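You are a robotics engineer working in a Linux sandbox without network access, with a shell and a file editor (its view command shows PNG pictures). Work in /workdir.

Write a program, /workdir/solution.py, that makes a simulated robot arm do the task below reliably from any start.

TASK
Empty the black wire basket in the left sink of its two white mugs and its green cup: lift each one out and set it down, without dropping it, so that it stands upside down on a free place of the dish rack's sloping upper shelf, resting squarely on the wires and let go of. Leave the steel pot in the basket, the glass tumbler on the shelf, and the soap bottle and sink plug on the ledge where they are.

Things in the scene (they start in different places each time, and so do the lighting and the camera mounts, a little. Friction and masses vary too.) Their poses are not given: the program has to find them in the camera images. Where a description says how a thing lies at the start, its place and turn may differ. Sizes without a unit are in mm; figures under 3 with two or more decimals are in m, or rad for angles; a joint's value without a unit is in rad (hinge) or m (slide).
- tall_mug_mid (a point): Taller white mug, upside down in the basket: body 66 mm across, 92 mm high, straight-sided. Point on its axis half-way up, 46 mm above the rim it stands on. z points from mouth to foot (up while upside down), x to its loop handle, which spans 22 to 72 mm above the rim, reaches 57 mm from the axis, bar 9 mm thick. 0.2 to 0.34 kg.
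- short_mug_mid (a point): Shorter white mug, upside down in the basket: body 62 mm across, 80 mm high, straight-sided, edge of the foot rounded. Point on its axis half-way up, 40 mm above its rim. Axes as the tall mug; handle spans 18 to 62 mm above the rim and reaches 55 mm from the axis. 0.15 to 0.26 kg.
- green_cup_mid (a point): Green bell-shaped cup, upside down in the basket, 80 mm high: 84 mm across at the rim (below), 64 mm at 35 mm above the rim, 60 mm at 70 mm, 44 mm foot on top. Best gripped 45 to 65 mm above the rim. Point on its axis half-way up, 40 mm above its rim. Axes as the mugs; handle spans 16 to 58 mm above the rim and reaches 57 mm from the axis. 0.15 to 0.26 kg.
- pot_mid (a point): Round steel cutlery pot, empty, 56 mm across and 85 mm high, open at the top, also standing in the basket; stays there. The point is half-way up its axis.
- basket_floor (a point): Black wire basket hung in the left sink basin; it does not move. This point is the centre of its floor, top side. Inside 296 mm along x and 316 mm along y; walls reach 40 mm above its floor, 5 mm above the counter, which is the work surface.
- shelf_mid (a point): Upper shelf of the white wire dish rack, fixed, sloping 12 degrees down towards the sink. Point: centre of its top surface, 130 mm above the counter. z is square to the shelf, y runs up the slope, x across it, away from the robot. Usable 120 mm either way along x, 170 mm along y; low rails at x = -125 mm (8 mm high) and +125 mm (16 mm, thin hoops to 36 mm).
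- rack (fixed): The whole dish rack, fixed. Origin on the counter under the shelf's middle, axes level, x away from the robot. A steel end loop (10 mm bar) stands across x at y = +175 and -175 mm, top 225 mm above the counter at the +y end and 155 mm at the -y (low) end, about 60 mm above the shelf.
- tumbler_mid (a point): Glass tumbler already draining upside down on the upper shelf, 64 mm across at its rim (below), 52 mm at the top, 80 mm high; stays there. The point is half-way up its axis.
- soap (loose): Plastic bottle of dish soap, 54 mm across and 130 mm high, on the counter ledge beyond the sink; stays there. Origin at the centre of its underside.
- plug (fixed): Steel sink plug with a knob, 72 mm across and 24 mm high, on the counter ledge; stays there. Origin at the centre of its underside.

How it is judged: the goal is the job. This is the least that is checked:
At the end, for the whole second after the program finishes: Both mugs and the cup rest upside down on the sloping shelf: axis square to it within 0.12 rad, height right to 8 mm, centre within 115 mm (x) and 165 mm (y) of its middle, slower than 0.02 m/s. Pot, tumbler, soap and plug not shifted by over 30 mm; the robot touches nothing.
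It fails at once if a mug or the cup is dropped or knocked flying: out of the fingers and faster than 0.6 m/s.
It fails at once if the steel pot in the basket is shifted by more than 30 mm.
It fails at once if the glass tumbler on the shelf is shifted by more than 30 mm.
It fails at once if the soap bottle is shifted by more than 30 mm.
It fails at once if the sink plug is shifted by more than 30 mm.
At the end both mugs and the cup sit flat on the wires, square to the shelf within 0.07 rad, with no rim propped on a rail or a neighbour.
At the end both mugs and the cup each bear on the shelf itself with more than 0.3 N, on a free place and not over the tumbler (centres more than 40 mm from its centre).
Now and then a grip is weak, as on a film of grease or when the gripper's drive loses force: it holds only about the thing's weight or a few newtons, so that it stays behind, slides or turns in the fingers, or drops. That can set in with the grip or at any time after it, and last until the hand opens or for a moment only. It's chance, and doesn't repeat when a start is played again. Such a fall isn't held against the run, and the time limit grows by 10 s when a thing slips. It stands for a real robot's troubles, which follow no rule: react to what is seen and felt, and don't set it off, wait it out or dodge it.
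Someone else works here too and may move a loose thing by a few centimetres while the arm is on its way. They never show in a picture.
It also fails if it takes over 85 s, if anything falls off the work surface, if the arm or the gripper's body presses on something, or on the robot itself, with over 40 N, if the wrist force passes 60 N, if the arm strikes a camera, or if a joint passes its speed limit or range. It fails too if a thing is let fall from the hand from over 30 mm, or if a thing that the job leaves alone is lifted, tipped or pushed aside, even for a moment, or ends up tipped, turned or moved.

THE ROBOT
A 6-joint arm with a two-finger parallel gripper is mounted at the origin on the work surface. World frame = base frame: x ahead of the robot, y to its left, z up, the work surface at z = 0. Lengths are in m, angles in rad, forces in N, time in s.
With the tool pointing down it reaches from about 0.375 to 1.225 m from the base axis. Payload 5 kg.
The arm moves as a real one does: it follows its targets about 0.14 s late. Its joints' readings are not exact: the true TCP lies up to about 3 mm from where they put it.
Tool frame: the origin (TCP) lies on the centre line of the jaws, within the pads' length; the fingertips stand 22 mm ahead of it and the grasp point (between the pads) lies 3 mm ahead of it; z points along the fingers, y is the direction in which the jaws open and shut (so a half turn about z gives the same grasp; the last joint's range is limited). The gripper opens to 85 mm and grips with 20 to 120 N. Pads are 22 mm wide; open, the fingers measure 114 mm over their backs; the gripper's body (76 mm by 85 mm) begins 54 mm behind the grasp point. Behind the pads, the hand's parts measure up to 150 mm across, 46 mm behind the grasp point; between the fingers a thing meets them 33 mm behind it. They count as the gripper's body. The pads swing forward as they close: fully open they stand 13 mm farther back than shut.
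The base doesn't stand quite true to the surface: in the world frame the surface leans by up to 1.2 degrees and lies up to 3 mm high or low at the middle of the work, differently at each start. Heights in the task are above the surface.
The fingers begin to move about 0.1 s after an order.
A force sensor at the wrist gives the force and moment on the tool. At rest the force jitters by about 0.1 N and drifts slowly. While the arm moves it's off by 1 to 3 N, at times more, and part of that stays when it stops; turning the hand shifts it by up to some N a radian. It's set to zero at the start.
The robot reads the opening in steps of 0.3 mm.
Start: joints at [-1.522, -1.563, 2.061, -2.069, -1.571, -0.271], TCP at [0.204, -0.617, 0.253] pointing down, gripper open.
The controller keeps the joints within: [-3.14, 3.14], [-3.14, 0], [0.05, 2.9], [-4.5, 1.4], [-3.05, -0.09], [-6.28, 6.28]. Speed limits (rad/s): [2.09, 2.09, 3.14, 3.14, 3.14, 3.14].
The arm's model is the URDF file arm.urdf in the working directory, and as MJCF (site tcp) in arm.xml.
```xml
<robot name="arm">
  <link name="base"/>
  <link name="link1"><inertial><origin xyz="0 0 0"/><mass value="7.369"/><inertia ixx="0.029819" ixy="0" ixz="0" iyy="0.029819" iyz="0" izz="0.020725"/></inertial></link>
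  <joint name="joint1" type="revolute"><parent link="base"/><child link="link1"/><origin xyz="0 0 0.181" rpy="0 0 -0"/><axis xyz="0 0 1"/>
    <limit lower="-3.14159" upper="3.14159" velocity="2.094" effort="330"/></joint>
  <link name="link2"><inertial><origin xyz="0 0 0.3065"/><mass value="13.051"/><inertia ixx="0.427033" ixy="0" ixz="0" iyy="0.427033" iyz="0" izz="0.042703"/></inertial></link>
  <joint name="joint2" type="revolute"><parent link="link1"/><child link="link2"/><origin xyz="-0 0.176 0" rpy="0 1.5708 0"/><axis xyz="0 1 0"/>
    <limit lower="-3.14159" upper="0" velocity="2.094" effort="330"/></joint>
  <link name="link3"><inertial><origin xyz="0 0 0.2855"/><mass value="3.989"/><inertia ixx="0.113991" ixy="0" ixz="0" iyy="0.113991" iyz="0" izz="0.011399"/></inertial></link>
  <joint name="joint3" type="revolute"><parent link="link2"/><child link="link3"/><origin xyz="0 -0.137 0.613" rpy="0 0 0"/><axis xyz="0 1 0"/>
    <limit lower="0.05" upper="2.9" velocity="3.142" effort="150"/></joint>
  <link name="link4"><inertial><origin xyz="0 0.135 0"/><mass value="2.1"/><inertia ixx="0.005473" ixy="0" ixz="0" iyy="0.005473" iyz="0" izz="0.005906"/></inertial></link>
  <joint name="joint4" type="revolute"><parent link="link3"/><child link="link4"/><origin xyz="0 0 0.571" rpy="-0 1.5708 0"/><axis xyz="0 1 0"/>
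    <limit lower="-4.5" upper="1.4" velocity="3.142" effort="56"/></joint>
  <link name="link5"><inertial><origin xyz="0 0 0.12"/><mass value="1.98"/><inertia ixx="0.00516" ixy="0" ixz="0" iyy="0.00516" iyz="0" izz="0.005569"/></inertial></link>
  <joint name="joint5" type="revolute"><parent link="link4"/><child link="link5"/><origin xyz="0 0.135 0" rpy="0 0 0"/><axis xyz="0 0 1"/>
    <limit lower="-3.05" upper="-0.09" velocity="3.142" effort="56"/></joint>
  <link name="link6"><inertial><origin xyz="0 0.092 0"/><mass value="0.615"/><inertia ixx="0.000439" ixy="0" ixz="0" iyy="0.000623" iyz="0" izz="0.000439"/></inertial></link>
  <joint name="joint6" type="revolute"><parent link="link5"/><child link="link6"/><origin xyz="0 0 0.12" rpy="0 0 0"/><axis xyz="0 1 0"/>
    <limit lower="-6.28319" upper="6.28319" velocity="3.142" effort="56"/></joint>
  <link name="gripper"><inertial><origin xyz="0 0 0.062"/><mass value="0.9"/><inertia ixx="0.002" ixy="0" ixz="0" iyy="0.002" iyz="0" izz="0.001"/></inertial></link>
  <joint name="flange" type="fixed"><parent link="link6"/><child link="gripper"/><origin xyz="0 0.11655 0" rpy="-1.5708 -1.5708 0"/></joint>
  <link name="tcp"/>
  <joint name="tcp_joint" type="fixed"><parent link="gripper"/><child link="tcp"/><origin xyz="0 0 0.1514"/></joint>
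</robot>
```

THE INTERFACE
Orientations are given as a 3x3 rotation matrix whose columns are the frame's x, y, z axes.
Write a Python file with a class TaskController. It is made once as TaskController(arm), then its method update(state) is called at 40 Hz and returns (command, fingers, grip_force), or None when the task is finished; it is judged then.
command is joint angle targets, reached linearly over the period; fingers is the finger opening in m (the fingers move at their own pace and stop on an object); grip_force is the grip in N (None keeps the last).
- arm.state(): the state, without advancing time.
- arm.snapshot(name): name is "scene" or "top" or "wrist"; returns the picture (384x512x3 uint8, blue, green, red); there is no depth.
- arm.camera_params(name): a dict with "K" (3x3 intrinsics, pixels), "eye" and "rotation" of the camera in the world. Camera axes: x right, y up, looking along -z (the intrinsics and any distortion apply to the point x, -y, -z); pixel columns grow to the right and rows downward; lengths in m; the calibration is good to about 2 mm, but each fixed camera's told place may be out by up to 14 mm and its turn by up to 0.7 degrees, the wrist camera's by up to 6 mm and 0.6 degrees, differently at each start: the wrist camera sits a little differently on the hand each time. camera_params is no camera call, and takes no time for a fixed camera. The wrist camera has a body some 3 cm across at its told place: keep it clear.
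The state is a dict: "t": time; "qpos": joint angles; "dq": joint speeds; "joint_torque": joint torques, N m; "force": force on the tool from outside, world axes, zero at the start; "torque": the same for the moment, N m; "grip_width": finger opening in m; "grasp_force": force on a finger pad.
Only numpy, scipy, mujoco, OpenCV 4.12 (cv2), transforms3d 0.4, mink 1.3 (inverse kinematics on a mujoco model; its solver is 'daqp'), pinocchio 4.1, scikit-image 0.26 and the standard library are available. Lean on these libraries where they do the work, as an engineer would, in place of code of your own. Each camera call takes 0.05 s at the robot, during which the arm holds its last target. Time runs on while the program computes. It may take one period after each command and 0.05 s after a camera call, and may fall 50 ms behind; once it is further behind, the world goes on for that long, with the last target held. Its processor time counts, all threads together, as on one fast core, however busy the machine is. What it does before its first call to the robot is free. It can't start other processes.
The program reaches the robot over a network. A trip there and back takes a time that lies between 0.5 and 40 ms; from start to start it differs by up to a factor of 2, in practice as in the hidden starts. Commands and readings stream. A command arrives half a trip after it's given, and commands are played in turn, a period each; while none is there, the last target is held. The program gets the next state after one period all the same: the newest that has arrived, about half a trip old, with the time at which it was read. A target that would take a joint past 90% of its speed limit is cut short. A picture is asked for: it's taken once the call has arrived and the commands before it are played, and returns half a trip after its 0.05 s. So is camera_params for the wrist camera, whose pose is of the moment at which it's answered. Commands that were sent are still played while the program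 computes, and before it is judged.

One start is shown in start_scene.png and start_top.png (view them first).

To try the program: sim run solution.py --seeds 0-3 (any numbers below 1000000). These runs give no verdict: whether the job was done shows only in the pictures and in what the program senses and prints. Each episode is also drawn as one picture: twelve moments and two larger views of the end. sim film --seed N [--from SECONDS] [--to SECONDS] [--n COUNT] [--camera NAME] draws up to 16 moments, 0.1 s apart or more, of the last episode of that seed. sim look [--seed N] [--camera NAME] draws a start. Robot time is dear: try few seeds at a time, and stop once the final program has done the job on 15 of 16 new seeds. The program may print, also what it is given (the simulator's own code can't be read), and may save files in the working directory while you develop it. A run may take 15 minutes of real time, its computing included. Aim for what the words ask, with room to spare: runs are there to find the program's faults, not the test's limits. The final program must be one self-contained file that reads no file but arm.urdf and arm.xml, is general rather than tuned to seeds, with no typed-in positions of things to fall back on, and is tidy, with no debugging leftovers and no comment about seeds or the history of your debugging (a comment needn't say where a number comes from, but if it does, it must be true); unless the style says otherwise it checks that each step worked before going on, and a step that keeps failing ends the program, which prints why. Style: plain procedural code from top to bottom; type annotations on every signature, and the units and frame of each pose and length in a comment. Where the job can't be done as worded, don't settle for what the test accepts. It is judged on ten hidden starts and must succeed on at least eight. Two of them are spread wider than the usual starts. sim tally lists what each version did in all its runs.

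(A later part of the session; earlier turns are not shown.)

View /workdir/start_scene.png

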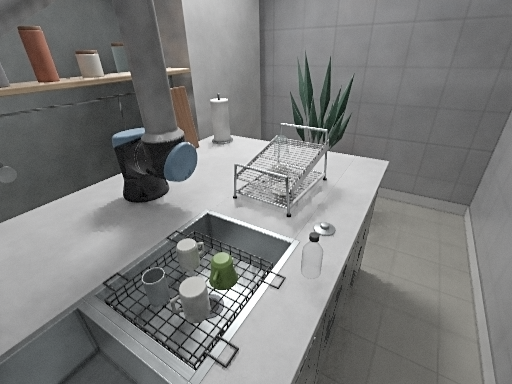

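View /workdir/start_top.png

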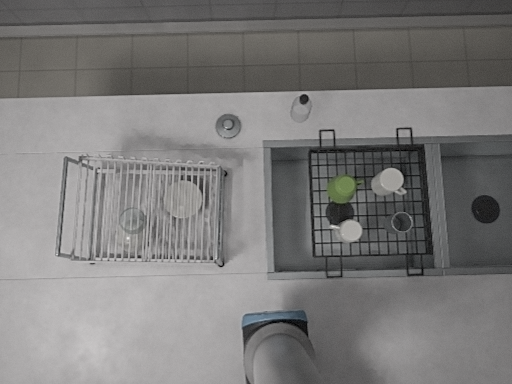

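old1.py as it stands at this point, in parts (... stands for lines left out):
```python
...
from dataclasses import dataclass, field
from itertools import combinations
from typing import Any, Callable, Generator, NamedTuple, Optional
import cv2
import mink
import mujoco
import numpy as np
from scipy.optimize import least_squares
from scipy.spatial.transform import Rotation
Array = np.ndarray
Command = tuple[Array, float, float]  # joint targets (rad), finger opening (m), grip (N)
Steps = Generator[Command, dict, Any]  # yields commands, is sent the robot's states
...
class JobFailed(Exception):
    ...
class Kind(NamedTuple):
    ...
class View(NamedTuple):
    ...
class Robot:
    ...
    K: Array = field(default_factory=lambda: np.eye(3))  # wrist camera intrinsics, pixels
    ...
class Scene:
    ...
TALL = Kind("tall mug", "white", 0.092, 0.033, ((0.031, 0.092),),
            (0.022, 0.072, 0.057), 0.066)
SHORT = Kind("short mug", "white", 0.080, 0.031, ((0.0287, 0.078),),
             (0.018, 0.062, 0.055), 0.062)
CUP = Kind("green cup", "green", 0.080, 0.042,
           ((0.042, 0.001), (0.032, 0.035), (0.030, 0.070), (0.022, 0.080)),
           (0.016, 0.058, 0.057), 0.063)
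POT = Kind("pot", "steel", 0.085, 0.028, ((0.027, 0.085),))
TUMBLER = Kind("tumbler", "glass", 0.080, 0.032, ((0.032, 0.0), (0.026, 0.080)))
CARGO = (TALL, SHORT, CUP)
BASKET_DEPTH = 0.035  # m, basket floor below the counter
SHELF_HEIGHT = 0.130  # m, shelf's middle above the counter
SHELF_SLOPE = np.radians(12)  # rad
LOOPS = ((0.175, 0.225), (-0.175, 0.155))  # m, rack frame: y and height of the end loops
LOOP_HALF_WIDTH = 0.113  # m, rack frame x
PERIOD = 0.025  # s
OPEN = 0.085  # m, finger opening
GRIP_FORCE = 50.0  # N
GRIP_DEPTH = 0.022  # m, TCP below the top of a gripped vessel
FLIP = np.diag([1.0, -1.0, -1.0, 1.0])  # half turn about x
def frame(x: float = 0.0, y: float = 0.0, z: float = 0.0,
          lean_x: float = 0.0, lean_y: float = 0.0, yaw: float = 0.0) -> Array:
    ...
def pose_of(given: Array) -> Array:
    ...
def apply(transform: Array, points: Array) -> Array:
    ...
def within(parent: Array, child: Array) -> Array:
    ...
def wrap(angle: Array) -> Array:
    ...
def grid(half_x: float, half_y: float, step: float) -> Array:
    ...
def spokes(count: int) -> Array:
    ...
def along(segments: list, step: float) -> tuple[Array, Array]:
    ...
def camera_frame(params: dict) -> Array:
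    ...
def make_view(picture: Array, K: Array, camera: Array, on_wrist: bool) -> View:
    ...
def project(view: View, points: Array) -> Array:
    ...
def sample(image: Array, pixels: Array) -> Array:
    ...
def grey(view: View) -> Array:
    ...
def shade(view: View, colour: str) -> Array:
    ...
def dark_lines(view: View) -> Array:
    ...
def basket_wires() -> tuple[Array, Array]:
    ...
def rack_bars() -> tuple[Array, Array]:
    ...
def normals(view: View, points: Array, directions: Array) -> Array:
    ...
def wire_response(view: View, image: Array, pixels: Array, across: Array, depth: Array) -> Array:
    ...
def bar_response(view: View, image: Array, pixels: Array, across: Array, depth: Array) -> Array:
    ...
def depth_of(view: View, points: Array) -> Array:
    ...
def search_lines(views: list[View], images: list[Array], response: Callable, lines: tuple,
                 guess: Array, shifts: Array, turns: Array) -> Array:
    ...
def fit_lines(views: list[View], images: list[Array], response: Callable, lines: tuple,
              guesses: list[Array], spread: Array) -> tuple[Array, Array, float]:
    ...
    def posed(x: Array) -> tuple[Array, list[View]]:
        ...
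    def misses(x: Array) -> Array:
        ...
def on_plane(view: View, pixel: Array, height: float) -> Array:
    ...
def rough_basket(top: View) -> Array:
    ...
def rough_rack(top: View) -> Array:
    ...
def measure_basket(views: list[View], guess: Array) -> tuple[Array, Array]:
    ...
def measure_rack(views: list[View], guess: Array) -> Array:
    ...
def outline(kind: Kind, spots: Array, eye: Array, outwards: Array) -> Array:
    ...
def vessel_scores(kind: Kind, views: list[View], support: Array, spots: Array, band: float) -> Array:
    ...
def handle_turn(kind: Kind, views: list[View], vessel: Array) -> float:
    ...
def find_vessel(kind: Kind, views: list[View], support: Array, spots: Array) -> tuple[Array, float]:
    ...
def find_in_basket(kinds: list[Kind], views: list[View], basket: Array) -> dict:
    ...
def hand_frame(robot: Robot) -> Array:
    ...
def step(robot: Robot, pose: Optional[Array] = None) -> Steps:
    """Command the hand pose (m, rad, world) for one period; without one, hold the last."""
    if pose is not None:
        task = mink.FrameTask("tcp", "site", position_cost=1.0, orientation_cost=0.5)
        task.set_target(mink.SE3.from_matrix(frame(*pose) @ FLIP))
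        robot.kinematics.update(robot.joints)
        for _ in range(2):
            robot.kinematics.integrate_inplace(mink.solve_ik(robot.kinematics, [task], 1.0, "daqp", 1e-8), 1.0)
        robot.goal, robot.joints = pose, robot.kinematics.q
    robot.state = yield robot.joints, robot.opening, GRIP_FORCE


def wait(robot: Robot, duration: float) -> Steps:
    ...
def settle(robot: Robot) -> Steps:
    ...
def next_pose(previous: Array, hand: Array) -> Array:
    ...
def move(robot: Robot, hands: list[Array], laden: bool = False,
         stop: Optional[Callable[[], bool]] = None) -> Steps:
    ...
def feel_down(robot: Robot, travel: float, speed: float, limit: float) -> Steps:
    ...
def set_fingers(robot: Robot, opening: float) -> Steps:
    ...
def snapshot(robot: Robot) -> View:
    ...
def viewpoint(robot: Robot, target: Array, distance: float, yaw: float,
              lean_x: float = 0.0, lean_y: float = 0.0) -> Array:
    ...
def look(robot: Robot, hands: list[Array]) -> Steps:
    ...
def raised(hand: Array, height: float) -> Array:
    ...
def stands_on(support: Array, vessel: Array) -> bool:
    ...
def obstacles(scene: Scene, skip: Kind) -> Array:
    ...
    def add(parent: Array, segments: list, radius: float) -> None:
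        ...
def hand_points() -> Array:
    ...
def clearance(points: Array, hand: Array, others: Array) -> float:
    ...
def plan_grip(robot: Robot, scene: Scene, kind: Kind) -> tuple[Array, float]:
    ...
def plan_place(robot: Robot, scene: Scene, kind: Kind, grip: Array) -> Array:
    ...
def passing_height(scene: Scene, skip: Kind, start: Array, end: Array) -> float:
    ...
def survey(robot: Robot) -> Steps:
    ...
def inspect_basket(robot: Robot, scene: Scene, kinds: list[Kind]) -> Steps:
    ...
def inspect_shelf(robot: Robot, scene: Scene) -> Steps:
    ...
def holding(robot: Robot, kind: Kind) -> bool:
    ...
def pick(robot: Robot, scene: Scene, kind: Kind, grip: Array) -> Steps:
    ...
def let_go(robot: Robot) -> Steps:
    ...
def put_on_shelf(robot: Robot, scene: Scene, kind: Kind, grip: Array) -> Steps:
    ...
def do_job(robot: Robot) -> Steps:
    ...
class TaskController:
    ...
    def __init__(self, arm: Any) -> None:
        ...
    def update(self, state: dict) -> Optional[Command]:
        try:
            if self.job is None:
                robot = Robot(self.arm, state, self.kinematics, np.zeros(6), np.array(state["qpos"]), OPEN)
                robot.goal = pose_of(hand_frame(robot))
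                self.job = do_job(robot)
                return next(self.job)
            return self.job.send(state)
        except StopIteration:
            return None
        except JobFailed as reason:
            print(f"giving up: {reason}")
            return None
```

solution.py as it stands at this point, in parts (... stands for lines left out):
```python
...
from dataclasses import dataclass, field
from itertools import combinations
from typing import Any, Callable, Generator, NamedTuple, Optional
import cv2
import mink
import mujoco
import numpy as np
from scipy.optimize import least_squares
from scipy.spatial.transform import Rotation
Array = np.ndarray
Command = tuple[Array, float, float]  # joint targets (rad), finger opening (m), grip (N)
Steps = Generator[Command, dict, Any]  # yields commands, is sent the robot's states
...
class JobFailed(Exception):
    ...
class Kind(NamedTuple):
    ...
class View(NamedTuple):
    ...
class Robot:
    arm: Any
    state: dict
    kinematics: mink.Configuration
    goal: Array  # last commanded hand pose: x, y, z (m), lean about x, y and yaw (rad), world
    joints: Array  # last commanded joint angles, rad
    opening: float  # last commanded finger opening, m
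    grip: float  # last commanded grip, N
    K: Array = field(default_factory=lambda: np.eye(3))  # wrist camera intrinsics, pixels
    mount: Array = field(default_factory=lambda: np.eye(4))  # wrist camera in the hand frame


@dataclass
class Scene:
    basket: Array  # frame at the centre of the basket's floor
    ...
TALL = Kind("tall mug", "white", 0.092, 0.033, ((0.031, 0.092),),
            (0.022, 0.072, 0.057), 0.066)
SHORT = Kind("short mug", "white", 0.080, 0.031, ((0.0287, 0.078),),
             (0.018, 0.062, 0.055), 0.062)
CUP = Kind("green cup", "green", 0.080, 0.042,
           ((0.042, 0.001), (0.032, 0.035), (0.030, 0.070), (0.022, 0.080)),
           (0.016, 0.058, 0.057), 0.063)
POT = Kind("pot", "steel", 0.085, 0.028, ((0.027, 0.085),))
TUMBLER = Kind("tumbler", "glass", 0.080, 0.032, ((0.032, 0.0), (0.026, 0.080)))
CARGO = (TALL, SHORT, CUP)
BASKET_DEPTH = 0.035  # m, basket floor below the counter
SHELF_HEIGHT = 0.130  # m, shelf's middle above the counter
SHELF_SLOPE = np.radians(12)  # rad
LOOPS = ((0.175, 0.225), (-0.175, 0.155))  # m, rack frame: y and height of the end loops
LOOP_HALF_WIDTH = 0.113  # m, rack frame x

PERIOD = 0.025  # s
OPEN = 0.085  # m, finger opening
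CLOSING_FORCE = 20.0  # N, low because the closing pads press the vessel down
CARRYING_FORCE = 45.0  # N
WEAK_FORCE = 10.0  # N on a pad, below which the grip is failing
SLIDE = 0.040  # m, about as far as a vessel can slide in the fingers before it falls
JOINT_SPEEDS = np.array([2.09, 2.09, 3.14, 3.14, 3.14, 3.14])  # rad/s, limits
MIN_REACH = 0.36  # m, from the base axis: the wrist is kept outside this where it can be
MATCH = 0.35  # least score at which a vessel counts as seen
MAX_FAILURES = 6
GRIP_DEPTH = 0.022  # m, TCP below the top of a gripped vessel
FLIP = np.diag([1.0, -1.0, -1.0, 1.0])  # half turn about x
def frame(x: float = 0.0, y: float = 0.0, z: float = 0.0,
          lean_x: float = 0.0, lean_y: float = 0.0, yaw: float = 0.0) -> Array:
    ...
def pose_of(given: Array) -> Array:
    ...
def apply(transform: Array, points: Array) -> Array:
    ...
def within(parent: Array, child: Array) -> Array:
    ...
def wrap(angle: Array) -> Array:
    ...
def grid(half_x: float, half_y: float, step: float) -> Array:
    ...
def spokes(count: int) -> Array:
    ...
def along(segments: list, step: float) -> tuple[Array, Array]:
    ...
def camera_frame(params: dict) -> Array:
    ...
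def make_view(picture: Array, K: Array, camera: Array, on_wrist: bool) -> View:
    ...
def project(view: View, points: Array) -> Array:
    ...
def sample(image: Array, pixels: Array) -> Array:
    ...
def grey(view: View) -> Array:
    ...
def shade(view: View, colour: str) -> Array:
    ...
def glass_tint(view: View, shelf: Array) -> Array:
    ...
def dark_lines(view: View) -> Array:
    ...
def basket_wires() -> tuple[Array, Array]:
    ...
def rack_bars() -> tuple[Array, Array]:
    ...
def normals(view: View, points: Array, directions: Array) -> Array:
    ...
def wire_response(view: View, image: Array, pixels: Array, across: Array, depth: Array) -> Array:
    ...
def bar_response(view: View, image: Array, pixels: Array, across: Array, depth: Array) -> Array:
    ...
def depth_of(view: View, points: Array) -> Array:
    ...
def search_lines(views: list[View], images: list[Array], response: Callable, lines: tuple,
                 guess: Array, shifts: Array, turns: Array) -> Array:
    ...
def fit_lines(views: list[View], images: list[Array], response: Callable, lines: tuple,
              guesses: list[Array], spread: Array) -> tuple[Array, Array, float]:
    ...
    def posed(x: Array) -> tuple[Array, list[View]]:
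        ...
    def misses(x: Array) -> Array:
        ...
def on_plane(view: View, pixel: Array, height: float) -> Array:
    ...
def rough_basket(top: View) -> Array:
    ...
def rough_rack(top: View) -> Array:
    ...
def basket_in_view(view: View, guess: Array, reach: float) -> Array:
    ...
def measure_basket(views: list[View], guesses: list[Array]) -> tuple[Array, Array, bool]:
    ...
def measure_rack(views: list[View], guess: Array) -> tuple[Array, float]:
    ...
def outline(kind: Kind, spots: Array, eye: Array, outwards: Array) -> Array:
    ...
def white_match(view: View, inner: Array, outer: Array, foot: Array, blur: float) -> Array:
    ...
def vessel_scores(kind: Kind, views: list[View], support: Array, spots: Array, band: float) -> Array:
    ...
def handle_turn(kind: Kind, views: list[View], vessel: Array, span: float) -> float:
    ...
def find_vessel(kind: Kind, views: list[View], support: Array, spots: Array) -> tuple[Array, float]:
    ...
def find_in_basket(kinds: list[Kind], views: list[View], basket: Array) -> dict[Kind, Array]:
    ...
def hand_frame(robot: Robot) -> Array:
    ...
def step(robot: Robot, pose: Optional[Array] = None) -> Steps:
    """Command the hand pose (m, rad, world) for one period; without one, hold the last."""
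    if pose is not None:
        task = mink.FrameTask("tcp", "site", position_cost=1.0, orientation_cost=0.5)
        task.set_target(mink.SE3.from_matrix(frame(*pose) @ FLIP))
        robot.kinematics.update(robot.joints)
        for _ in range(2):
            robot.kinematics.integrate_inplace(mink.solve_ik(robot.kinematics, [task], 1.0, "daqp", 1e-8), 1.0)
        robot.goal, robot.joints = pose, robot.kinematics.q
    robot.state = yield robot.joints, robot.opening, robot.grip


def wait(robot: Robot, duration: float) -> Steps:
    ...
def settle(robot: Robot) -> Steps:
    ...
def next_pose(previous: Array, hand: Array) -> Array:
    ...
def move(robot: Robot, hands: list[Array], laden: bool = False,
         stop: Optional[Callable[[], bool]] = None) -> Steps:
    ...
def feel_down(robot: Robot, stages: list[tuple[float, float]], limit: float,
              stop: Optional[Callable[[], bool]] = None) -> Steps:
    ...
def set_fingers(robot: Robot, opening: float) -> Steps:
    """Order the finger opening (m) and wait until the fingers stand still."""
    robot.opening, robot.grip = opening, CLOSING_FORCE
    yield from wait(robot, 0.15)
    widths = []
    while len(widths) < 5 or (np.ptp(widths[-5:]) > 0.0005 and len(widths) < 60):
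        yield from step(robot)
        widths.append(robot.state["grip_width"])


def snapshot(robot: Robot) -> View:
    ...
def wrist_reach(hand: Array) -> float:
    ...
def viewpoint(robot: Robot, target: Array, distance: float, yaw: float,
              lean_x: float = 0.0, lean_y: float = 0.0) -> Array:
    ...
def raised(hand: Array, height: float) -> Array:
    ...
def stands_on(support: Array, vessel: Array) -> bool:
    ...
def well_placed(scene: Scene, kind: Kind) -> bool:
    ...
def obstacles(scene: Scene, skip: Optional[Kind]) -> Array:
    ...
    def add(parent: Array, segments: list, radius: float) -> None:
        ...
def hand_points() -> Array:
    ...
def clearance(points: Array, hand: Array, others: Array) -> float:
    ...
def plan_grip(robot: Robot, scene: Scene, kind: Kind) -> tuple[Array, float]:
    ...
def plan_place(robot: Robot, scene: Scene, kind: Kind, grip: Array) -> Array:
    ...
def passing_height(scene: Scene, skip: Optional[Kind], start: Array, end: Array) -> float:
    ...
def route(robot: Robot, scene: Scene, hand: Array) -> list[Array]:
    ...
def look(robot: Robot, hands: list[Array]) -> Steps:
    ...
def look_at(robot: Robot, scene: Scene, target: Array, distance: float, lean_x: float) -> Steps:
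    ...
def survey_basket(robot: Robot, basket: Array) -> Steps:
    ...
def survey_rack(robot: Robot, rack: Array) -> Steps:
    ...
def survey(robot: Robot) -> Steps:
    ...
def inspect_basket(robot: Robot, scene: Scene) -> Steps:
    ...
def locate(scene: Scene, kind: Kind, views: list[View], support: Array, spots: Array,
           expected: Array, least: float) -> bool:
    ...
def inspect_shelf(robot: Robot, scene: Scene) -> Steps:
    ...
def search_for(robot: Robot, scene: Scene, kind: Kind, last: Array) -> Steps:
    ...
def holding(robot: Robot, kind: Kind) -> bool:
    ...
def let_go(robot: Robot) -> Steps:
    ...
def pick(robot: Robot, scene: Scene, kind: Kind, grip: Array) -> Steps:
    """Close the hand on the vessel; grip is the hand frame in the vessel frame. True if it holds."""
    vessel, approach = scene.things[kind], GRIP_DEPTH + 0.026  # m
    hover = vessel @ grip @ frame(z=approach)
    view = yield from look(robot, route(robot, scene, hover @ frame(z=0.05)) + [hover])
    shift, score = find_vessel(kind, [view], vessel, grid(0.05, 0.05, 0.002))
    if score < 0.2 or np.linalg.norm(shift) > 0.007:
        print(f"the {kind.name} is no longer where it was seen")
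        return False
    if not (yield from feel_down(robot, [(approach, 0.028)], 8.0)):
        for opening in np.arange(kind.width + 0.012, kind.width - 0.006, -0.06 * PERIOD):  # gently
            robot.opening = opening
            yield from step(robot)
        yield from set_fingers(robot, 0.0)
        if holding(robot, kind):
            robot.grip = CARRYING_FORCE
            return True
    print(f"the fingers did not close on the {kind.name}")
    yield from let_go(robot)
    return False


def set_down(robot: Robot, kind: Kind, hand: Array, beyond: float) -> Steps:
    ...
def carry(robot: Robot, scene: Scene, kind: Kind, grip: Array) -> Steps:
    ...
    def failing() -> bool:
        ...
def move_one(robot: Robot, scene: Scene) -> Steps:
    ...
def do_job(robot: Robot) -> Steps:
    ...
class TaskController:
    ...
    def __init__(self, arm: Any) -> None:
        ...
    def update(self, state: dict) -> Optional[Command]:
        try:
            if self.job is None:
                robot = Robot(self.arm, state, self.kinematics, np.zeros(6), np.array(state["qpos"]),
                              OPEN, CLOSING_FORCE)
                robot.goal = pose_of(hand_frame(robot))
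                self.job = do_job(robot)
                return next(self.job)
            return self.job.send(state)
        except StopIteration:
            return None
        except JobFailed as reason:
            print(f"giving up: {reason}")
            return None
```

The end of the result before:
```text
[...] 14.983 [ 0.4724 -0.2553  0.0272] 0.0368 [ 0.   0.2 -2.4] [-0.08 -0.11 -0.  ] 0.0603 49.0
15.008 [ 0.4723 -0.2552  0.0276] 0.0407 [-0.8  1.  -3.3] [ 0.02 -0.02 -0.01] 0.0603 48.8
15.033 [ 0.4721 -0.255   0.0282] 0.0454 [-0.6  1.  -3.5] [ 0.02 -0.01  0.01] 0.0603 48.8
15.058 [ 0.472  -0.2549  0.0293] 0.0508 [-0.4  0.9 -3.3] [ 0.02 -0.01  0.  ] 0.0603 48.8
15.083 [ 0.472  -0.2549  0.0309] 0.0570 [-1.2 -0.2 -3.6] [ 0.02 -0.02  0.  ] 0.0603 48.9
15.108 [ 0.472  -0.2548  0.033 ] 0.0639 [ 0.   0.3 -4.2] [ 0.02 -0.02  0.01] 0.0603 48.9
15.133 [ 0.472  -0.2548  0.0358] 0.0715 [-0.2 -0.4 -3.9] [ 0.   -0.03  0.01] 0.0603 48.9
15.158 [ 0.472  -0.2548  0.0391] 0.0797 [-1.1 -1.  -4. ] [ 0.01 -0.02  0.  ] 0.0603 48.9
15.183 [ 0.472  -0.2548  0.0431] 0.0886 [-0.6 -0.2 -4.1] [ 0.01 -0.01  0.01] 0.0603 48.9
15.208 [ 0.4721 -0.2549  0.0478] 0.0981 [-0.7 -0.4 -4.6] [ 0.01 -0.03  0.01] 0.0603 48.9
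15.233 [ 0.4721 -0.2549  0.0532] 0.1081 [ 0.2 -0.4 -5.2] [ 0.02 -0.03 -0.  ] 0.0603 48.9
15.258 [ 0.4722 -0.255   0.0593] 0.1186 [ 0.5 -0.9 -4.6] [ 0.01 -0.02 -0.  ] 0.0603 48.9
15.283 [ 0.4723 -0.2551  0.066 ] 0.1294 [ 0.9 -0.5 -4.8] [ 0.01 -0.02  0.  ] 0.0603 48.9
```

```bash
cd /workdir; python - <<'E'
s=open('solution.py').read()
def rep(a,b):
    global s
    assert s.count(a)==1,a
    s=s.replace(a,b)
rep('''CLOSING_FORCE = 20.0  # N, low because the closing pads press the vessel down
CARRYING_FORCE = 45.0  # N
''','''GRIP_FORCE = 30.0  # N, moderate because the closing pads press the vessel down
''')
rep("    grip: float  # last commanded grip, N\n","")
rep("robot.opening, robot.grip\n","robot.opening, GRIP_FORCE\n")
rep("robot.opening, robot.grip = opening, CLOSING_FORCE","robot.opening = opening")
rep("            robot.grip = CARRYING_FORCE\n","")
rep('''np.array(state["qpos"]),
                              OPEN, CLOSING_FORCE)''','''np.array(state["qpos"]), OPEN)''')
open('solution.py','w').write(s)
E
cat > inject3.py <<'E'

_H={'pick':0,'carry':0}
_pick=pick
def pick(robot,scene,kind,grip):
    _H['pick']+=1
    if _H['pick']==1: scene.things[kind]=scene.things[kind]@frame(.02,.02);print('FAKE MOVE')
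    return (yield from _pick(robot,scene,kind,grip))
_pp0=plan_place
def plan_place(robot,scene,kind,grip):
    _H['carry']+=1;v=_pp0(robot,scene,kind,grip)
    if _H['carry']==1:
        if MODE=='counter': v=scene.basket@frame(0.05,0,.035);v=v@frame(y=.075-v[1,3],yaw=pose_of(scene.things[kind])[5])
        else: v=scene.shelf@frame(0,.02)@within(scene.shelf,v)
    return v
_carry=carry
def carry(robot,scene,kind,grip):
    r=yield from _carry(robot,scene,kind,grip)
    return r and not (_H['carry']==1 and MODE=='counter')
E
mk(){ (cat solution.py; echo "MODE='$1'"; cat inject3.py suffix.py) > dev_f.py; sim run dev_f.py --seeds $2 | grep -v '\.cal\|\.rack'; }
mk counter 39; mk shelf 104
```

```bash
cd /workdir; cat solution.py
```

```text
seed 39: ran (83.71 s, 2.89 s of it while the program computed)
  peaks (forces smoothed over 0.04 s; joint_speed as a share of its limit): {'wrist_N': 34.97, 'joint_speed': 0.78}
  printed:
    FAKE MOVE
    the tall mug is no longer where it was seen
     .place [ 0.151 -0.323] handgap 0.074 gripgap 0.028
     .down green cup True z=-0.5mm t=26.6
    the green cup slipped from the fingers
     .locate green cup False None
     .place [-0.06   0.115] handgap 0.019 gripgap 0.074
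     .down green cup True z=0.0mm t=48.5
     .place [0.06  0.094] handgap 0.028 gripgap 0.025
     .down tall mug True z=-1.7mm t=64.6
     .place [-0.06  -0.095] handgap 0.016 gripgap 0.017
     .down short mug True z=-0.5mm t=79.5
    both mugs and the cup stand on the shelf
    /workdir/d/r_216991292.pkl
seed 39 drawn, picture: /workdir/pics/film_37_39.png
1 run
seed 104: ran (75.25 s, 2.42 s of it while the program computed)
  peaks (forces smoothed over 0.04 s; joint_speed as a share of its limit): {'wrist_N': 24.53, 'joint_speed': 0.74}
  printed:
    FAKE MOVE
    the short mug is no longer where it was seen
     .place [-0.06   0.135] handgap 0.006 gripgap 0.027
     .down green cup True z=-3.7mm t=26.6
     .place [-0.06   0.115] handgap 0.026 gripgap 0.025
     .down green cup True z=0.5mm t=38.8
     .place [-0.06  -0.053] handgap 0.045 gripgap 0.025
     .down tall mug True z=-4.6mm t=54.2
     .place [ 0.06  -0.095] handgap 0.014 gripgap 0.024
     .down short mug True z=-4.7mm t=70.3
    both mugs and the cup stand on the shelf
    /workdir/d/r_217128546.pkl
seed 104 drawn, picture: /workdir/pics/film_38_104.png
1 run
```

```text
"""Move two mugs and a cup, upside down, from the sink basket to the dish rack's sloping shelf.

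Lengths are in m, angles in rad, forces in N, times in s. A "frame" is a 4x4 matrix that takes
its own coordinates to the world (robot base) frame, unless a comment names another parent.
The "hand frame" lies at the TCP with x as the tool's x and z pointing back up the fingers.
A vessel's frame lies at the centre of what it stands on, z up its axis and x to its handle.
"""
from dataclasses import dataclass, field
from itertools import combinations
from typing import Any, Callable, Generator, NamedTuple, Optional

import cv2
import mink
import mujoco
import numpy as np
from scipy.optimize import least_squares
from scipy.spatial.transform import Rotation

Array = np.ndarray
Command = tuple[Array, float, float]  # joint targets (rad), finger opening (m), grip (N)
Steps = Generator[Command, dict, Any]  # yields commands, is sent the robot's states

cv2.setNumThreads(1)


class JobFailed(Exception):
    """A step keeps failing; the message says why."""


class Kind(NamedTuple):
    name: str
    colour: str  # "white", "green", "steel" or "glass"
    height: float  # m
    radius: float  # m, widest part of the body
    rings: tuple  # (radius, height) in m, vessel frame: the circles that make its outline
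    handle: tuple = ()  # (bottom, top, reach) in m, vessel frame
    width: float = 0.0  # m, across the body where it is gripped


class View(NamedTuple):
    log: Array  # logarithm of the blue, green and red picture
    seen: Array  # 1 where the picture is not covered by the hand
    K: Array  # intrinsics, pixels
    camera: Array  # frame of the camera: x right, y down, z ahead


@dataclass
class Robot:
    arm: Any
    state: dict
    kinematics: mink.Configuration
    goal: Array  # last commanded hand pose: x, y, z (m), lean about x, y and yaw (rad), world
    joints: Array  # last commanded joint angles, rad
    opening: float  # last commanded finger opening, m
    K: Array = field(default_factory=lambda: np.eye(3))  # wrist camera intrinsics, pixels
    mount: Array = field(default_factory=lambda: np.eye(4))  # wrist camera in the hand frame


@dataclass
class Scene:
    basket: Array  # frame at the centre of the basket's floor
    rack: Array  # frame on the counter under the shelf's middle
    shelf: Array  # frame at the centre of the shelf's top, z square to it
    things: dict[Kind, Array]  # frame of each vessel whose place is known


TALL = Kind("tall mug", "white", 0.092, 0.033, ((0.031, 0.092),),
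            (0.022, 0.072, 0.057), 0.066)
SHORT = Kind("short mug", "white", 0.080, 0.031, ((0.0287, 0.078),),
             (0.018, 0.062, 0.055), 0.062)
CUP = Kind("green cup", "green", 0.080, 0.042,
           ((0.042, 0.001), (0.032, 0.035), (0.030, 0.070), (0.022, 0.080)),
           (0.016, 0.058, 0.057), 0.063)
POT = Kind("pot", "steel", 0.085, 0.028, ((0.027, 0.085),))
TUMBLER = Kind("tumbler", "glass", 0.080, 0.032, ((0.032, 0.0), (0.026, 0.080)))
CARGO = (TALL, SHORT, CUP)

BASKET_DEPTH = 0.035  # m, basket floor below the counter
SHELF_HEIGHT = 0.130  # m, shelf's middle above the counter
SHELF_SLOPE = np.radians(12)  # rad
LOOPS = ((0.175, 0.225), (-0.175, 0.155))  # m, rack frame: y and height of the end loops
LOOP_HALF_WIDTH = 0.113  # m, rack frame x

PERIOD = 0.025  # s
OPEN = 0.085  # m, finger opening
GRIP_FORCE = 30.0  # N, moderate because the closing pads press the vessel down
WEAK_FORCE = 10.0  # N on a pad, below which the grip is failing
SLIDE = 0.040  # m, about as far as a vessel can slide in the fingers before it falls
JOINT_SPEEDS = np.array([2.09, 2.09, 3.14, 3.14, 3.14, 3.14])  # rad/s, limits
MIN_REACH = 0.36  # m, from the base axis: the wrist is kept outside this where it can be
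MATCH = 0.35  # least score at which a vessel counts as seen
MAX_FAILURES = 6
GRIP_DEPTH = 0.022  # m, TCP below the top of a gripped vessel
FLIP = np.diag([1.0, -1.0, -1.0, 1.0])  # half turn about x


# ---------------------------------------------------------------- frames

def frame(x: float = 0.0, y: float = 0.0, z: float = 0.0,
          lean_x: float = 0.0, lean_y: float = 0.0, yaw: float = 0.0) -> Array:
    """Frame at x, y, z (m), turned by yaw and then leant about the parent's x and y (rad)."""
    result = np.eye(4)
    result[:3, :3] = (cv2.Rodrigues(np.array([lean_x, lean_y, 0.0]))[0]
                      @ cv2.Rodrigues(np.array([0.0, 0.0, yaw]))[0])
    result[:3, 3] = x, y, z
    return result


def pose_of(given: Array) -> Array:
    """The six arguments of frame() (m, rad) that make the given frame."""
    axis = np.cross([0.0, 0.0, 1.0], given[:3, 2])
    lean = axis * np.arccos(np.clip(given[2, 2], -1, 1)) / max(np.linalg.norm(axis), 1e-9)
    turn = Rotation.from_rotvec(-lean).as_matrix() @ given[:3, :3]
    return np.r_[given[:3, 3], lean[:2], np.arctan2(turn[1, 0], turn[0, 0])]


def apply(transform: Array, points: Array) -> Array:
    """Points (m, last axis xyz) taken from a frame to its parent."""
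    return points @ transform[:3, :3].T + transform[:3, 3]


def within(parent: Array, child: Array) -> Array:
    """The child frame expressed in the parent frame."""
    return np.linalg.inv(parent) @ child


def wrap(angle: Array) -> Array:
    """Angle (rad) brought into -pi..pi."""
    return (angle + np.pi) % (2 * np.pi) - np.pi


def grid(half_x: float, half_y: float, step: float) -> Array:
    """Points (m) of a centred rectangular grid in the plane z = 0, one to a row."""
    x, y = np.meshgrid(*(np.arange(-round(half / step), round(half / step) + 1) * step
                         for half in (half_x, half_y)))
    return np.stack([x.ravel(), y.ravel(), np.zeros(x.size)], axis=1)


def spokes(count: int) -> Array:
    """Unit vectors spread evenly round the z axis."""
    angle = np.arange(count) * 2 * np.pi / count
    return np.stack([np.cos(angle), np.sin(angle), np.zeros(count)], axis=1)


def along(segments: list, step: float) -> tuple[Array, Array]:
    """Points (m) about a step apart on the line segments, and the unit direction at each."""
    points, directions = [], []
    for start, end in np.array(segments, dtype=float):
        length = np.linalg.norm(end - start)
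        count = max(2, round(length / step))
        points.append(np.linspace(start, end, count))
        directions.append(np.tile((end - start) / length, (count, 1)))
    return np.vstack(points), np.vstack(directions)


# ---------------------------------------------------------------- pictures

def camera_frame(params: dict) -> Array:
    """Frame of a camera (x right, y down, z ahead) from its told parameters."""
    told = np.eye(4)
    told[:3, :3], told[:3, 3] = params["rotation"], params["eye"]
    return told @ FLIP


def make_view(picture: Array, K: Array, camera: Array, on_wrist: bool) -> View:
    """A picture made ready for measuring; camera is its frame."""
    seen = np.ones(picture.shape[:2], np.float32)
    if on_wrist:
        seen[230:] = 0
        seen[230:305, 225:352] = 1  # pixels: the gap between the open fingers
    smooth = cv2.GaussianBlur(picture.astype(np.float32), (0, 0), 0.7)
    return View(np.log(smooth + 10), seen, K, camera)


def project(view: View, points: Array) -> Array:
    """Pixels at which world points (m) appear."""
    rays = (points - view.camera[:3, 3]) @ (view.camera[:3, :3] @ view.K.T)
    return rays[..., :2] / np.maximum(rays[..., 2:], 1e-3)


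def sample(image: Array, pixels: Array) -> Array:
    """Image values at an (n, m, 2) array of pixels; zero outside the picture."""
    pixels = pixels.astype(np.float32)
    return np.concatenate([cv2.remap(image, pixels[i:i + 30000], None, cv2.INTER_LINEAR)
                           for i in range(0, len(pixels), 30000)])


def grey(view: View) -> Array:
    """Logarithm of the brightness."""
    return cv2.transform(view.log, np.full((1, 3), 1 / 3))


def shade(view: View, colour: str) -> Array:
    """Image in which things of the colour are brighter than what lies round them."""
    blue, green, red = cv2.split(view.log)
    return 1.5 * (green - blue) + 0.5 * (green - red) if colour == "green" else blue


def glass_tint(view: View, shelf: Array) -> Array:
    """Image of the glass's faint cyan tint, in units of the colour's scatter over the shelf frame."""
    blue, green, red = cv2.split(view.log)
    colour = cv2.GaussianBlur(cv2.merge([blue - red, green - red]), (0, 0), 1.5)
    detail = colour - cv2.GaussianBlur(colour, (0, 0), 8)
    detail = sample(detail, project(view, apply(shelf, grid(0.1, 0.15, 0.004)))[None])[0]
    size = np.linalg.norm(detail, axis=1)
    scatter = np.cov(detail[size <= 4 * np.median(size)].T) + 1e-8 * np.eye(2)  # without the green cup
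    weights = np.linalg.solve(scatter, [1.0, 0.85])
    return (colour @ weights / np.sqrt(weights @ scatter @ weights)).astype(np.float32)


def dark_lines(view: View) -> Array:
    """Image that is bright along thin dark lines."""
    image = grey(view)
    return (cv2.GaussianBlur(image, (0, 0), 2.0) - image) * view.seen


# ---------------------------------------------------------------- finding the basket and the rack

def basket_wires() -> tuple[Array, Array]:
    """Points (m, basket frame) and directions of the floor's wires and the four hangers."""
    segments = [[(x, -0.145, -0.0015), (x, 0.145, -0.0015)] for x in np.linspace(-0.15, 0.15, 9)[1:-1]]
    segments += [[(-0.135, y, -0.0015), (0.135, y, -0.0015)] for y in np.linspace(-0.16, 0.16, 13)[1:-1]]
    floor = along(segments, 0.021)
    segments = []
    for sx in (-1, 1):
        for sy in (-1, 1):
            corners = [(sx * x, sy * y, 0.039) for x, y in
                       ((0.165, 0.09), (0.205, 0.09), (0.205, 0.13), (0.165, 0.13))]
            segments += zip(corners, corners[1:])
    hangers = along(segments, 0.004)
    return np.vstack([floor[0], hangers[0]]), np.vstack([floor[1], hangers[1]])


def rack_bars() -> tuple[Array, Array]:
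    """Points (m, rack frame) and directions of the two steel end loops."""
    segments = []
    for y, height in LOOPS:
        left, right = (-LOOP_HALF_WIDTH, y, height), (LOOP_HALF_WIDTH, y, height)
        segments += [[left, right], [left, (left[0], y, 0.03)], [right, (right[0], y, 0.03)]]
    return along(segments, 0.008)


def normals(view: View, points: Array, directions: Array) -> Array:
    """Unit vectors in the picture square to lines through world points (m)."""
    tangent = project(view, points + 0.001 * directions) - project(view, points)
    return tangent[..., ::-1] * (1, -1) / (np.linalg.norm(tangent, axis=-1, keepdims=True) + 1e-9)


def wire_response(view: View, image: Array, pixels: Array, across: Array, depth: Array) -> Array:
    """How much each pixel looks like a black wire; image is from dark_lines()."""
    return sample(image, pixels)


def bar_response(view: View, image: Array, pixels: Array, across: Array, depth: Array) -> Array:
    """How much each pixel looks like the middle of a 10 mm bar at the depth (m); image is grey."""
    half = view.K[0, 0] * 0.005 / depth[..., None]  # pixels
    steps = [np.abs(sample(image, pixels + side * (half + 1) * across)
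                    - sample(image, pixels + side * (half - 1) * across)) for side in (-1, 1)]
    inside = sample(cv2.erode(view.seen, np.ones((13, 13)), borderValue=0), pixels)
    return 0.2 * np.sqrt(np.tanh(steps[0] / 0.12) * np.tanh(steps[1] / 0.12)) * inside


def depth_of(view: View, points: Array) -> Array:
    """Distance (m) of world points ahead of the camera."""
    return (points - view.camera[:3, 3]) @ view.camera[:3, 2]


def search_lines(views: list[View], images: list[Array], response: Callable, lines: tuple,
                 guess: Array, shifts: Array, turns: Array) -> Array:
    """The frame, among the shifts (m) and turns (rad) of the guess, whose lines match best."""
    scores = np.zeros((len(turns), len(shifts)))
    for row, turn in zip(scores, turns):
        turned = guess @ frame(yaw=turn)
        points, directions = apply(turned, lines[0]), lines[1] @ turned[:3, :3].T
        moved = points + (shifts @ guess[:3, :3].T)[:, None]
        for view, image in zip(views, images):
            row += response(view, image, project(view, moved), normals(view, points, directions),
                            depth_of(view, points)).mean(axis=1)
    turn, shift = np.unravel_index(scores.argmax(), scores.shape)
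    return guess @ frame(*shifts[shift], yaw=turns[turn])


def fit_lines(views: list[View], images: list[Array], response: Callable, lines: tuple,
              guesses: list[Array], spread: Array) -> tuple[Array, Array, float]:
    """Fit a line model's frame, and a correction of the camera mount, to the pictures.

    guesses holds the model's rough frame in each view. spread holds the expected errors (m, rad)
    of the last guess and of the mount, six each. Returns the frame, the correction (in the camera
    frame) and the share of the visible model points that lie on a line in the picture.
    """
    def posed(x: Array) -> tuple[Array, list[View]]:
        return guesses[-1] @ frame(*x[:6]), [v._replace(camera=v.camera @ frame(*x[6:])) for v in views]

    def misses(x: Array) -> Array:
        model, cameras = posed(x)
        points = apply(model, lines[0])
        miss = np.concatenate([((project(view, points[found]) - target) * across).sum(axis=1)
                               for view, (found, target, across) in zip(cameras, matches)])
        return np.r_[miss / (1 + (4 * miss / reach) ** 2) ** 0.4, x / spread]

    x, models, cameras = np.zeros(12), guesses, views
    for reach in (4, 3, 2):  # pixels
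        offsets = np.arange(-reach, reach + 0.01, 0.125)
        matches, visible = [], 0.0
        for view, image, model in zip(cameras, images, models):
            points = apply(model, lines[0])
            pixels = project(view, points)
            across = normals(view, points, lines[1] @ model[:3, :3].T)
            strength = response(view, image, pixels[:, None] + offsets[:, None] * across[:, None],
                                across[:, None], depth_of(view, points)[:, None])
            best = cv2.GaussianBlur(strength, (0, 0), 3.0, sigmaY=0.01).argmax(axis=1)
            found = (strength.max(axis=1) > 0.04) & (best > 0) & (best < len(offsets) - 1)
            matches.append((found, (pixels + offsets[best, None] * across)[found], across[found]))
            visible += sample(view.seen, pixels[None]).sum()
        solution = least_squares(misses, x, x_scale=spread, max_nfev=12)
        x = solution.x
        model, cameras = posed(x)
        models = [model] * len(views)
    return model, frame(*x[6:]), np.sum(np.abs(solution.fun[:-12]) < 0.5) / max(visible, 1.0)


def on_plane(view: View, pixel: Array, height: float) -> Array:
    """World point (m) at the height that is seen at the pixel."""
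    ray = view.camera[:3, :3] @ np.linalg.solve(view.K, [pixel[0], pixel[1], 1.0])
    return view.camera[:3, 3] + ray * (height - view.camera[2, 3]) / ray[2]
< truncated lines 326-734 >
...ers[:, 3] < 0.08
    return others[near, 2].max(initial=scene.basket[2, 3] + BASKET_DEPTH + TALL.height)


def route(robot: Robot, scene: Scene, hand: Array) -> list[Array]:
    """Hand frames that take the empty hand to the given one above all that is in the way."""
    here = frame(*robot.goal)
    height = passing_height(scene, None, here, hand) + 0.06  # m
    return [raised(here, height), raised(hand, height), hand]


# ---------------------------------------------------------------- looking round

def look(robot: Robot, hands: list[Array]) -> Steps:
    """Move through the hand frames and return the wrist view from the last."""
    yield from move(robot, hands)
    return snapshot(robot)


def look_at(robot: Robot, scene: Scene, target: Array, distance: float, lean_x: float) -> Steps:
    """Return a wrist view of a world point (m) from a distance (m), the hand leant about x (rad)."""
    return (yield from look(robot, route(robot, scene, viewpoint(robot, target, distance, 0.0, lean_x))))


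def survey_basket(robot: Robot, basket: Array) -> Steps:
    """Calibrate the wrist camera on the basket near the guessed frame. Returns its frame and contents."""
    for reach in (0.012, 0.03):  # m; at first under half a mesh, so that no view locks on the wrong wires
        views, guesses = [], []
        for distance, *angles in ((0.45, -1.57, 0.2, 0.0), (0.40, -0.8, 0.0, 0.15), (0.43, 0.0, -0.15, 0.0)):
            views.append((yield from look(robot, [viewpoint(robot, basket[:3, 3], distance, *angles)])))
            basket = basket_in_view(views[-1], basket, reach if guesses else 0.07)
            guesses.append(basket)
        basket, correction, sound = measure_basket(views, guesses)
        if sound:
            break
    else:
        raise JobFailed("the basket's wires do not match the wrist pictures")
    robot.mount = robot.mount @ correction
    views = [view._replace(camera=view.camera @ correction) for view in views]
    things = find_in_basket([*CARGO, POT], views, basket)
    for kind in (*CARGO, POT):
        if kind not in things:
            raise JobFailed(f"the {kind.name} cannot be seen in the basket")
    return basket, things


def survey_rack(robot: Robot, rack: Array) -> Steps:
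    """Measure the rack near the guessed frame. Returns its frame and the views of it."""
    for least in (0.095, 0.08):
        middle, views = apply(rack, np.array([0.0, 0.0, SHELF_HEIGHT])), []
        for lean_x, lean_y in ((0.25, -0.1), (-0.15, 0.15)):
            hand = viewpoint(robot, middle, 0.42, pose_of(rack)[5], lean_x, lean_y)
            views.append((yield from look(robot, [raised(frame(*robot.goal), middle[2] + 0.2), hand])))
        rack, match = measure_rack(views, rack)
        if match > least:
            return rack, views
    raise JobFailed("the rack's end loops do not match the wrist pictures")


def survey(robot: Robot) -> Steps:
    """Find everything, roughly with the top camera and then with the wrist camera. Returns the scene."""
    params = robot.arm.camera_params("wrist")
    robot.K, robot.mount = params["K"], within(hand_frame(robot), camera_frame(params))
    params = robot.arm.camera_params("top")
    top = make_view(robot.arm.snapshot("top"), params["K"], camera_frame(params), False)
    basket_guess = rough_basket(top)
    basket, things = yield from survey_basket(robot, basket_guess)
    # Taking the rack relative to the basket cancels most of the top camera's error.
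    rack, views = yield from survey_rack(robot, basket @ within(basket_guess, rough_rack(top)))
    scene = Scene(basket, rack, rack @ frame(z=SHELF_HEIGHT, lean_x=SHELF_SLOPE), things)

    spots = grid(0.092, 0.14, 0.003)
    spot, score = find_vessel(TUMBLER, views, scene.shelf, spots)
    if score < 0.7:  # slanting views tell a faint glass from the dishes under it
        for lean_x in (-0.5, 0.65):
            views.append((yield from look_at(robot, scene, scene.shelf[:3, 3], 0.45, lean_x)))
        spot, score = find_vessel(TUMBLER, views, scene.shelf, spots)
    if score < MATCH:
        raise JobFailed("the tumbler cannot be seen on the shelf")
    things[TUMBLER] = scene.shelf @ frame(*spot)
    return scene


def inspect_basket(robot: Robot, scene: Scene) -> Steps:
    """Look where things now stand in the basket, if any that is to be moved may be there."""
    kinds = [k for k in (*CARGO, POT) if k not in scene.things or stands_on(scene.basket, scene.things[k])]
    if kinds == [POT]:
        return
    views = [(yield from look_at(robot, scene, scene.basket[:3, 3], 0.40, 0.0))]
    found = find_in_basket(kinds, views, scene.basket)
    changed = [k for k in kinds if k not in found or k not in scene.things
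               or np.linalg.norm(found[k][:3, 3] - scene.things[k][:3, 3]) > 0.004]
    if changed:
        for lean_x in (-0.25, 0.25):
            views.append((yield from look_at(robot, scene, scene.basket[:3, 3], 0.40, lean_x)))
        found = find_in_basket(kinds, views, scene.basket)
    for kind in changed:
        if kind in found:
            scene.things[kind] = found[kind]
        elif kind != POT and kind in scene.things:
            raise JobFailed(f"the {kind.name} is no longer standing in the basket")


def locate(scene: Scene, kind: Kind, views: list[View], support: Array, spots: Array,
           expected: Array, least: float) -> bool:
    """Enter the vessel in the scene if it scores at least so much at a free spot (m, support frame).

    Its handle is sought near where the expected vessel frame has it.
    """
    for other, place in scene.things.items():
        if other != kind:
            spots = spots[np.linalg.norm(apply(support, spots) - place[:3, 3], axis=1) > 0.05]
    if len(spots) == 0:
        return False
    spot, score = find_vessel(kind, views, support, spots)
    if score < least:
        return False
    vessel = support @ frame(*spot, yaw=pose_of(within(support, expected))[5])
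    if kind.handle and np.linalg.norm(vessel[:3, 3] - expected[:3, 3]) > 0.008:
        vessel = vessel @ frame(yaw=handle_turn(kind, views, vessel, 0.7))
    scene.things[kind] = vessel
    return True


def inspect_shelf(robot: Robot, scene: Scene) -> Steps:
    """Look where things now stand on the shelf; a vessel that is not upside down there ends the job."""
    view = yield from look_at(robot, scene, scene.shelf[:3, 3], 0.42, 0.1)
    for kind, vessel in list(scene.things.items()):
        if not stands_on(scene.shelf, vessel):
            continue
        spots = within(scene.shelf, vessel)[:3, 3] + grid(0.06, 0.06, 0.003)
        if kind == TUMBLER:  # a vessel may hide it; then it stays where it was last seen
            locate(scene, kind, [view], scene.shelf, spots, vessel, 0.7)
        elif not locate(scene, kind, [view], scene.shelf, spots, vessel, MATCH):
            closer = yield from look_at(robot, scene, vessel[:3, 3], 0.34, SHELF_SLOPE)
            if not locate(scene, kind, [closer], scene.shelf, spots, vessel, 0.25):
                raise JobFailed(f"the {kind.name} is not standing where it was set down")


def search_for(robot: Robot, scene: Scene, kind: Kind, last: Array) -> Steps:
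    """Find a vessel anew, in the basket, on the shelf or on the counter; last is its last known frame."""
    scene.things.pop(kind, None)
    counter = scene.basket @ frame(z=BASKET_DEPTH)
    spots = grid(0.16, 0.2, 0.004) + within(counter, last)[:3, 3] * (1, 1, 0)
    under_rack = np.all(np.abs(apply(within(scene.rack, counter), spots)[:, :2]) < (0.15, 0.2), axis=1)
    over_basket = np.all(np.abs(spots[:, :2]) < (0.2, 0.19), axis=1)
    spots = spots[~under_rack & ~over_basket & (spots[:, 0] < 0.14)]  # not the ledge with the soap
    places = [(scene.basket, None), (scene.shelf, grid(0.096, 0.14, 0.003)), (counter, spots)]
    if np.linalg.norm(last[:2, 3] - scene.shelf[:2, 3]) < np.linalg.norm(last[:2, 3] - scene.basket[:2, 3]):
        places = places[1:] + places[:1]
    for support, spots in places:
        if spots is None:
            yield from inspect_basket(robot, scene)
        elif len(spots):
            views = []
            for lean_x in (-0.1, 0.2):
                views.append((yield from look_at(robot, scene, apply(support, spots.mean(axis=0)), 0.45, lean_x)))
            locate(scene, kind, views, support, spots, last, 0.45)
        if kind in scene.things:
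            return
    raise JobFailed(f"the {kind.name} is not standing upside down anywhere within reach")


# ---------------------------------------------------------------- the job

def holding(robot: Robot, kind: Kind) -> bool:
    """Whether the fingers stand about as far apart as the vessel is wide."""
    return abs(robot.state["grip_width"] - kind.width) < 0.008


def let_go(robot: Robot) -> Steps:
    """Open the hand and draw it back along the fingers."""
    yield from set_fingers(robot, OPEN)
    if robot.state["grip_width"] < OPEN - 0.005:
        yield from wait(robot, 1.0)
    if robot.state["grip_width"] < OPEN - 0.005:
        raise JobFailed("the fingers do not open")
    yield from move(robot, [frame(*robot.goal) @ frame(z=0.07)])


def pick(robot: Robot, scene: Scene, kind: Kind, grip: Array) -> Steps:
    """Close the hand on the vessel; grip is the hand frame in the vessel frame. True if it holds."""
    vessel, approach = scene.things[kind], GRIP_DEPTH + 0.026  # m
    hover = vessel @ grip @ frame(z=approach)
    view = yield from look(robot, route(robot, scene, hover @ frame(z=0.05)) + [hover])
    shift, score = find_vessel(kind, [view], vessel, grid(0.05, 0.05, 0.002))
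    if score < 0.2 or np.linalg.norm(shift) > 0.007:
        print(f"the {kind.name} is no longer where it was seen")
        return False
    if not (yield from feel_down(robot, [(approach, 0.028)], 8.0)):
        for opening in np.arange(kind.width + 0.012, kind.width - 0.006, -0.06 * PERIOD):  # gently
            robot.opening = opening
            yield from step(robot)
        yield from set_fingers(robot, 0.0)
        if holding(robot, kind):
            return True
    print(f"the fingers did not close on the {kind.name}")
    yield from let_go(robot)
    return False


def set_down(robot: Robot, kind: Kind, hand: Array, beyond: float) -> Steps:
    """Lower the held vessel until it rests, which it should at the hand frame. False if it fell.

    The hand goes at most beyond (m) further: in a weak grip the vessel gives way and no touch is felt.
    """
    previous = np.inf
    for _ in range(5):
        height = within(hand, frame(*robot.goal))[2, 3]  # m
        stages = [(height - 0.003, 0.015), (min(height, 0.003) + beyond, 0.009)]
        yield from feel_down(robot, stages, 5.0, lambda: not holding(robot, kind))
        if not holding(robot, kind):
            return False
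        height = within(hand, frame(*robot.goal))[2, 3]
        if height < 0.006 or abs(height - previous) < 0.0015:
            return True
        previous = height  # early: it has slid in the fingers if a second touch comes at the same height
        yield from move(robot, [frame(*robot.goal) @ frame(z=0.003)], laden=True)
    raise JobFailed(f"no firm support can be felt under the {kind.name}")


def carry(robot: Robot, scene: Scene, kind: Kind, grip: Array) -> Steps:
    """Take the held vessel to the shelf, or put it back if the grip weakens during the lift.

    grip is the hand frame in the vessel frame. Returns False if the vessel left the fingers.
    """
    origin, place = frame(*robot.goal), plan_place(robot, scene, kind, grip)
    above = place @ grip @ frame(z=SLIDE)
    height = passing_height(scene, kind, origin, above) + SLIDE + grip[2, 3]  # m
    lifted, over = (hand @ frame(z=max(0.02, height - hand[2, 3])) for hand in (origin, above))

    def failing() -> bool:
        lifting = np.linalg.norm(within(origin, frame(*robot.goal))[:2, 3]) < 0.001
        return not holding(robot, kind) or (lifting and robot.state["grasp_force"] < WEAK_FORCE)

    if (yield from move(robot, [lifted, over, above], True, failing)):
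        scene.things[kind] = place
        return (yield from set_down(robot, kind, place @ grip, 0.008))
    if not holding(robot, kind):
        return False
    print(f"the grip on the {kind.name} is weak: putting it back")
    height = min(within(origin, frame(*robot.goal))[2, 3], SLIDE)
    if not (yield from move(robot, [origin @ frame(z=height)], True, lambda: not holding(robot, kind))):
        return False
    return (yield from set_down(robot, kind, origin, 0.0))


def move_one(robot: Robot, scene: Scene) -> Steps:
    """Try to shelve the vessel that is easiest to grip, a stray one first; then look at the result."""
    grips = {kind: plan_grip(robot, scene, kind) for kind in CARGO if not well_placed(scene, kind)}
    kind = max(grips, key=lambda k: (not stands_on(scene.basket, scene.things[k]), grips[k][1]))
    grip, gap = grips[kind]
    if gap < -0.003 or wrist_reach(scene.things[kind] @ grip) < MIN_REACH - 0.1:
        raise JobFailed(f"there is no room to grip the {kind.name}")
    last, kept = scene.things[kind], False
    if (yield from pick(robot, scene, kind, grip)):
        kept = yield from carry(robot, scene, kind, grip)
        last = hand_frame(robot) @ np.linalg.inv(grip)
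        yield from let_go(robot)
        if not kept:
            print(f"the {kind.name} slipped from the fingers")
    if not kept:
        yield from search_for(robot, scene, kind, last)
    elif stands_on(scene.shelf, scene.things[kind]):
        yield from inspect_shelf(robot, scene)
    if well_placed(scene, kind):
        yield from inspect_basket(robot, scene)


def do_job(robot: Robot) -> Steps:
    """Survey the scene, then move the vessels one by one until all are seen standing on the shelf."""
    scene = yield from survey(robot)
    yield from inspect_basket(robot, scene)
    for _ in range(len(CARGO) + MAX_FAILURES):
        yield from move_one(robot, scene)
        if all(well_placed(scene, kind) for kind in CARGO):
            print("both mugs and the cup stand on the shelf")
            return
    raise JobFailed("gripping or placing keeps failing")


class TaskController:
    """Runs the job one command at a time."""

    def __init__(self, arm: Any) -> None:
        self.arm = arm
        self.kinematics = mink.Configuration(mujoco.MjModel.from_xml_path("arm.xml"))
        self.job: Optional[Steps] = None

    def update(self, state: dict) -> Optional[Command]:
        try:
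            if self.job is None:
                robot = Robot(self.arm, state, self.kinematics, np.zeros(6), np.array(state["qpos"]), OPEN)
                robot.goal = pose_of(hand_frame(robot))
                self.job = do_job(robot)
                return next(self.job)
            return self.job.send(state)
        except StopIteration:
            return None
        except JobFailed as reason:
            print(f"giving up: {reason}")
            return None
```

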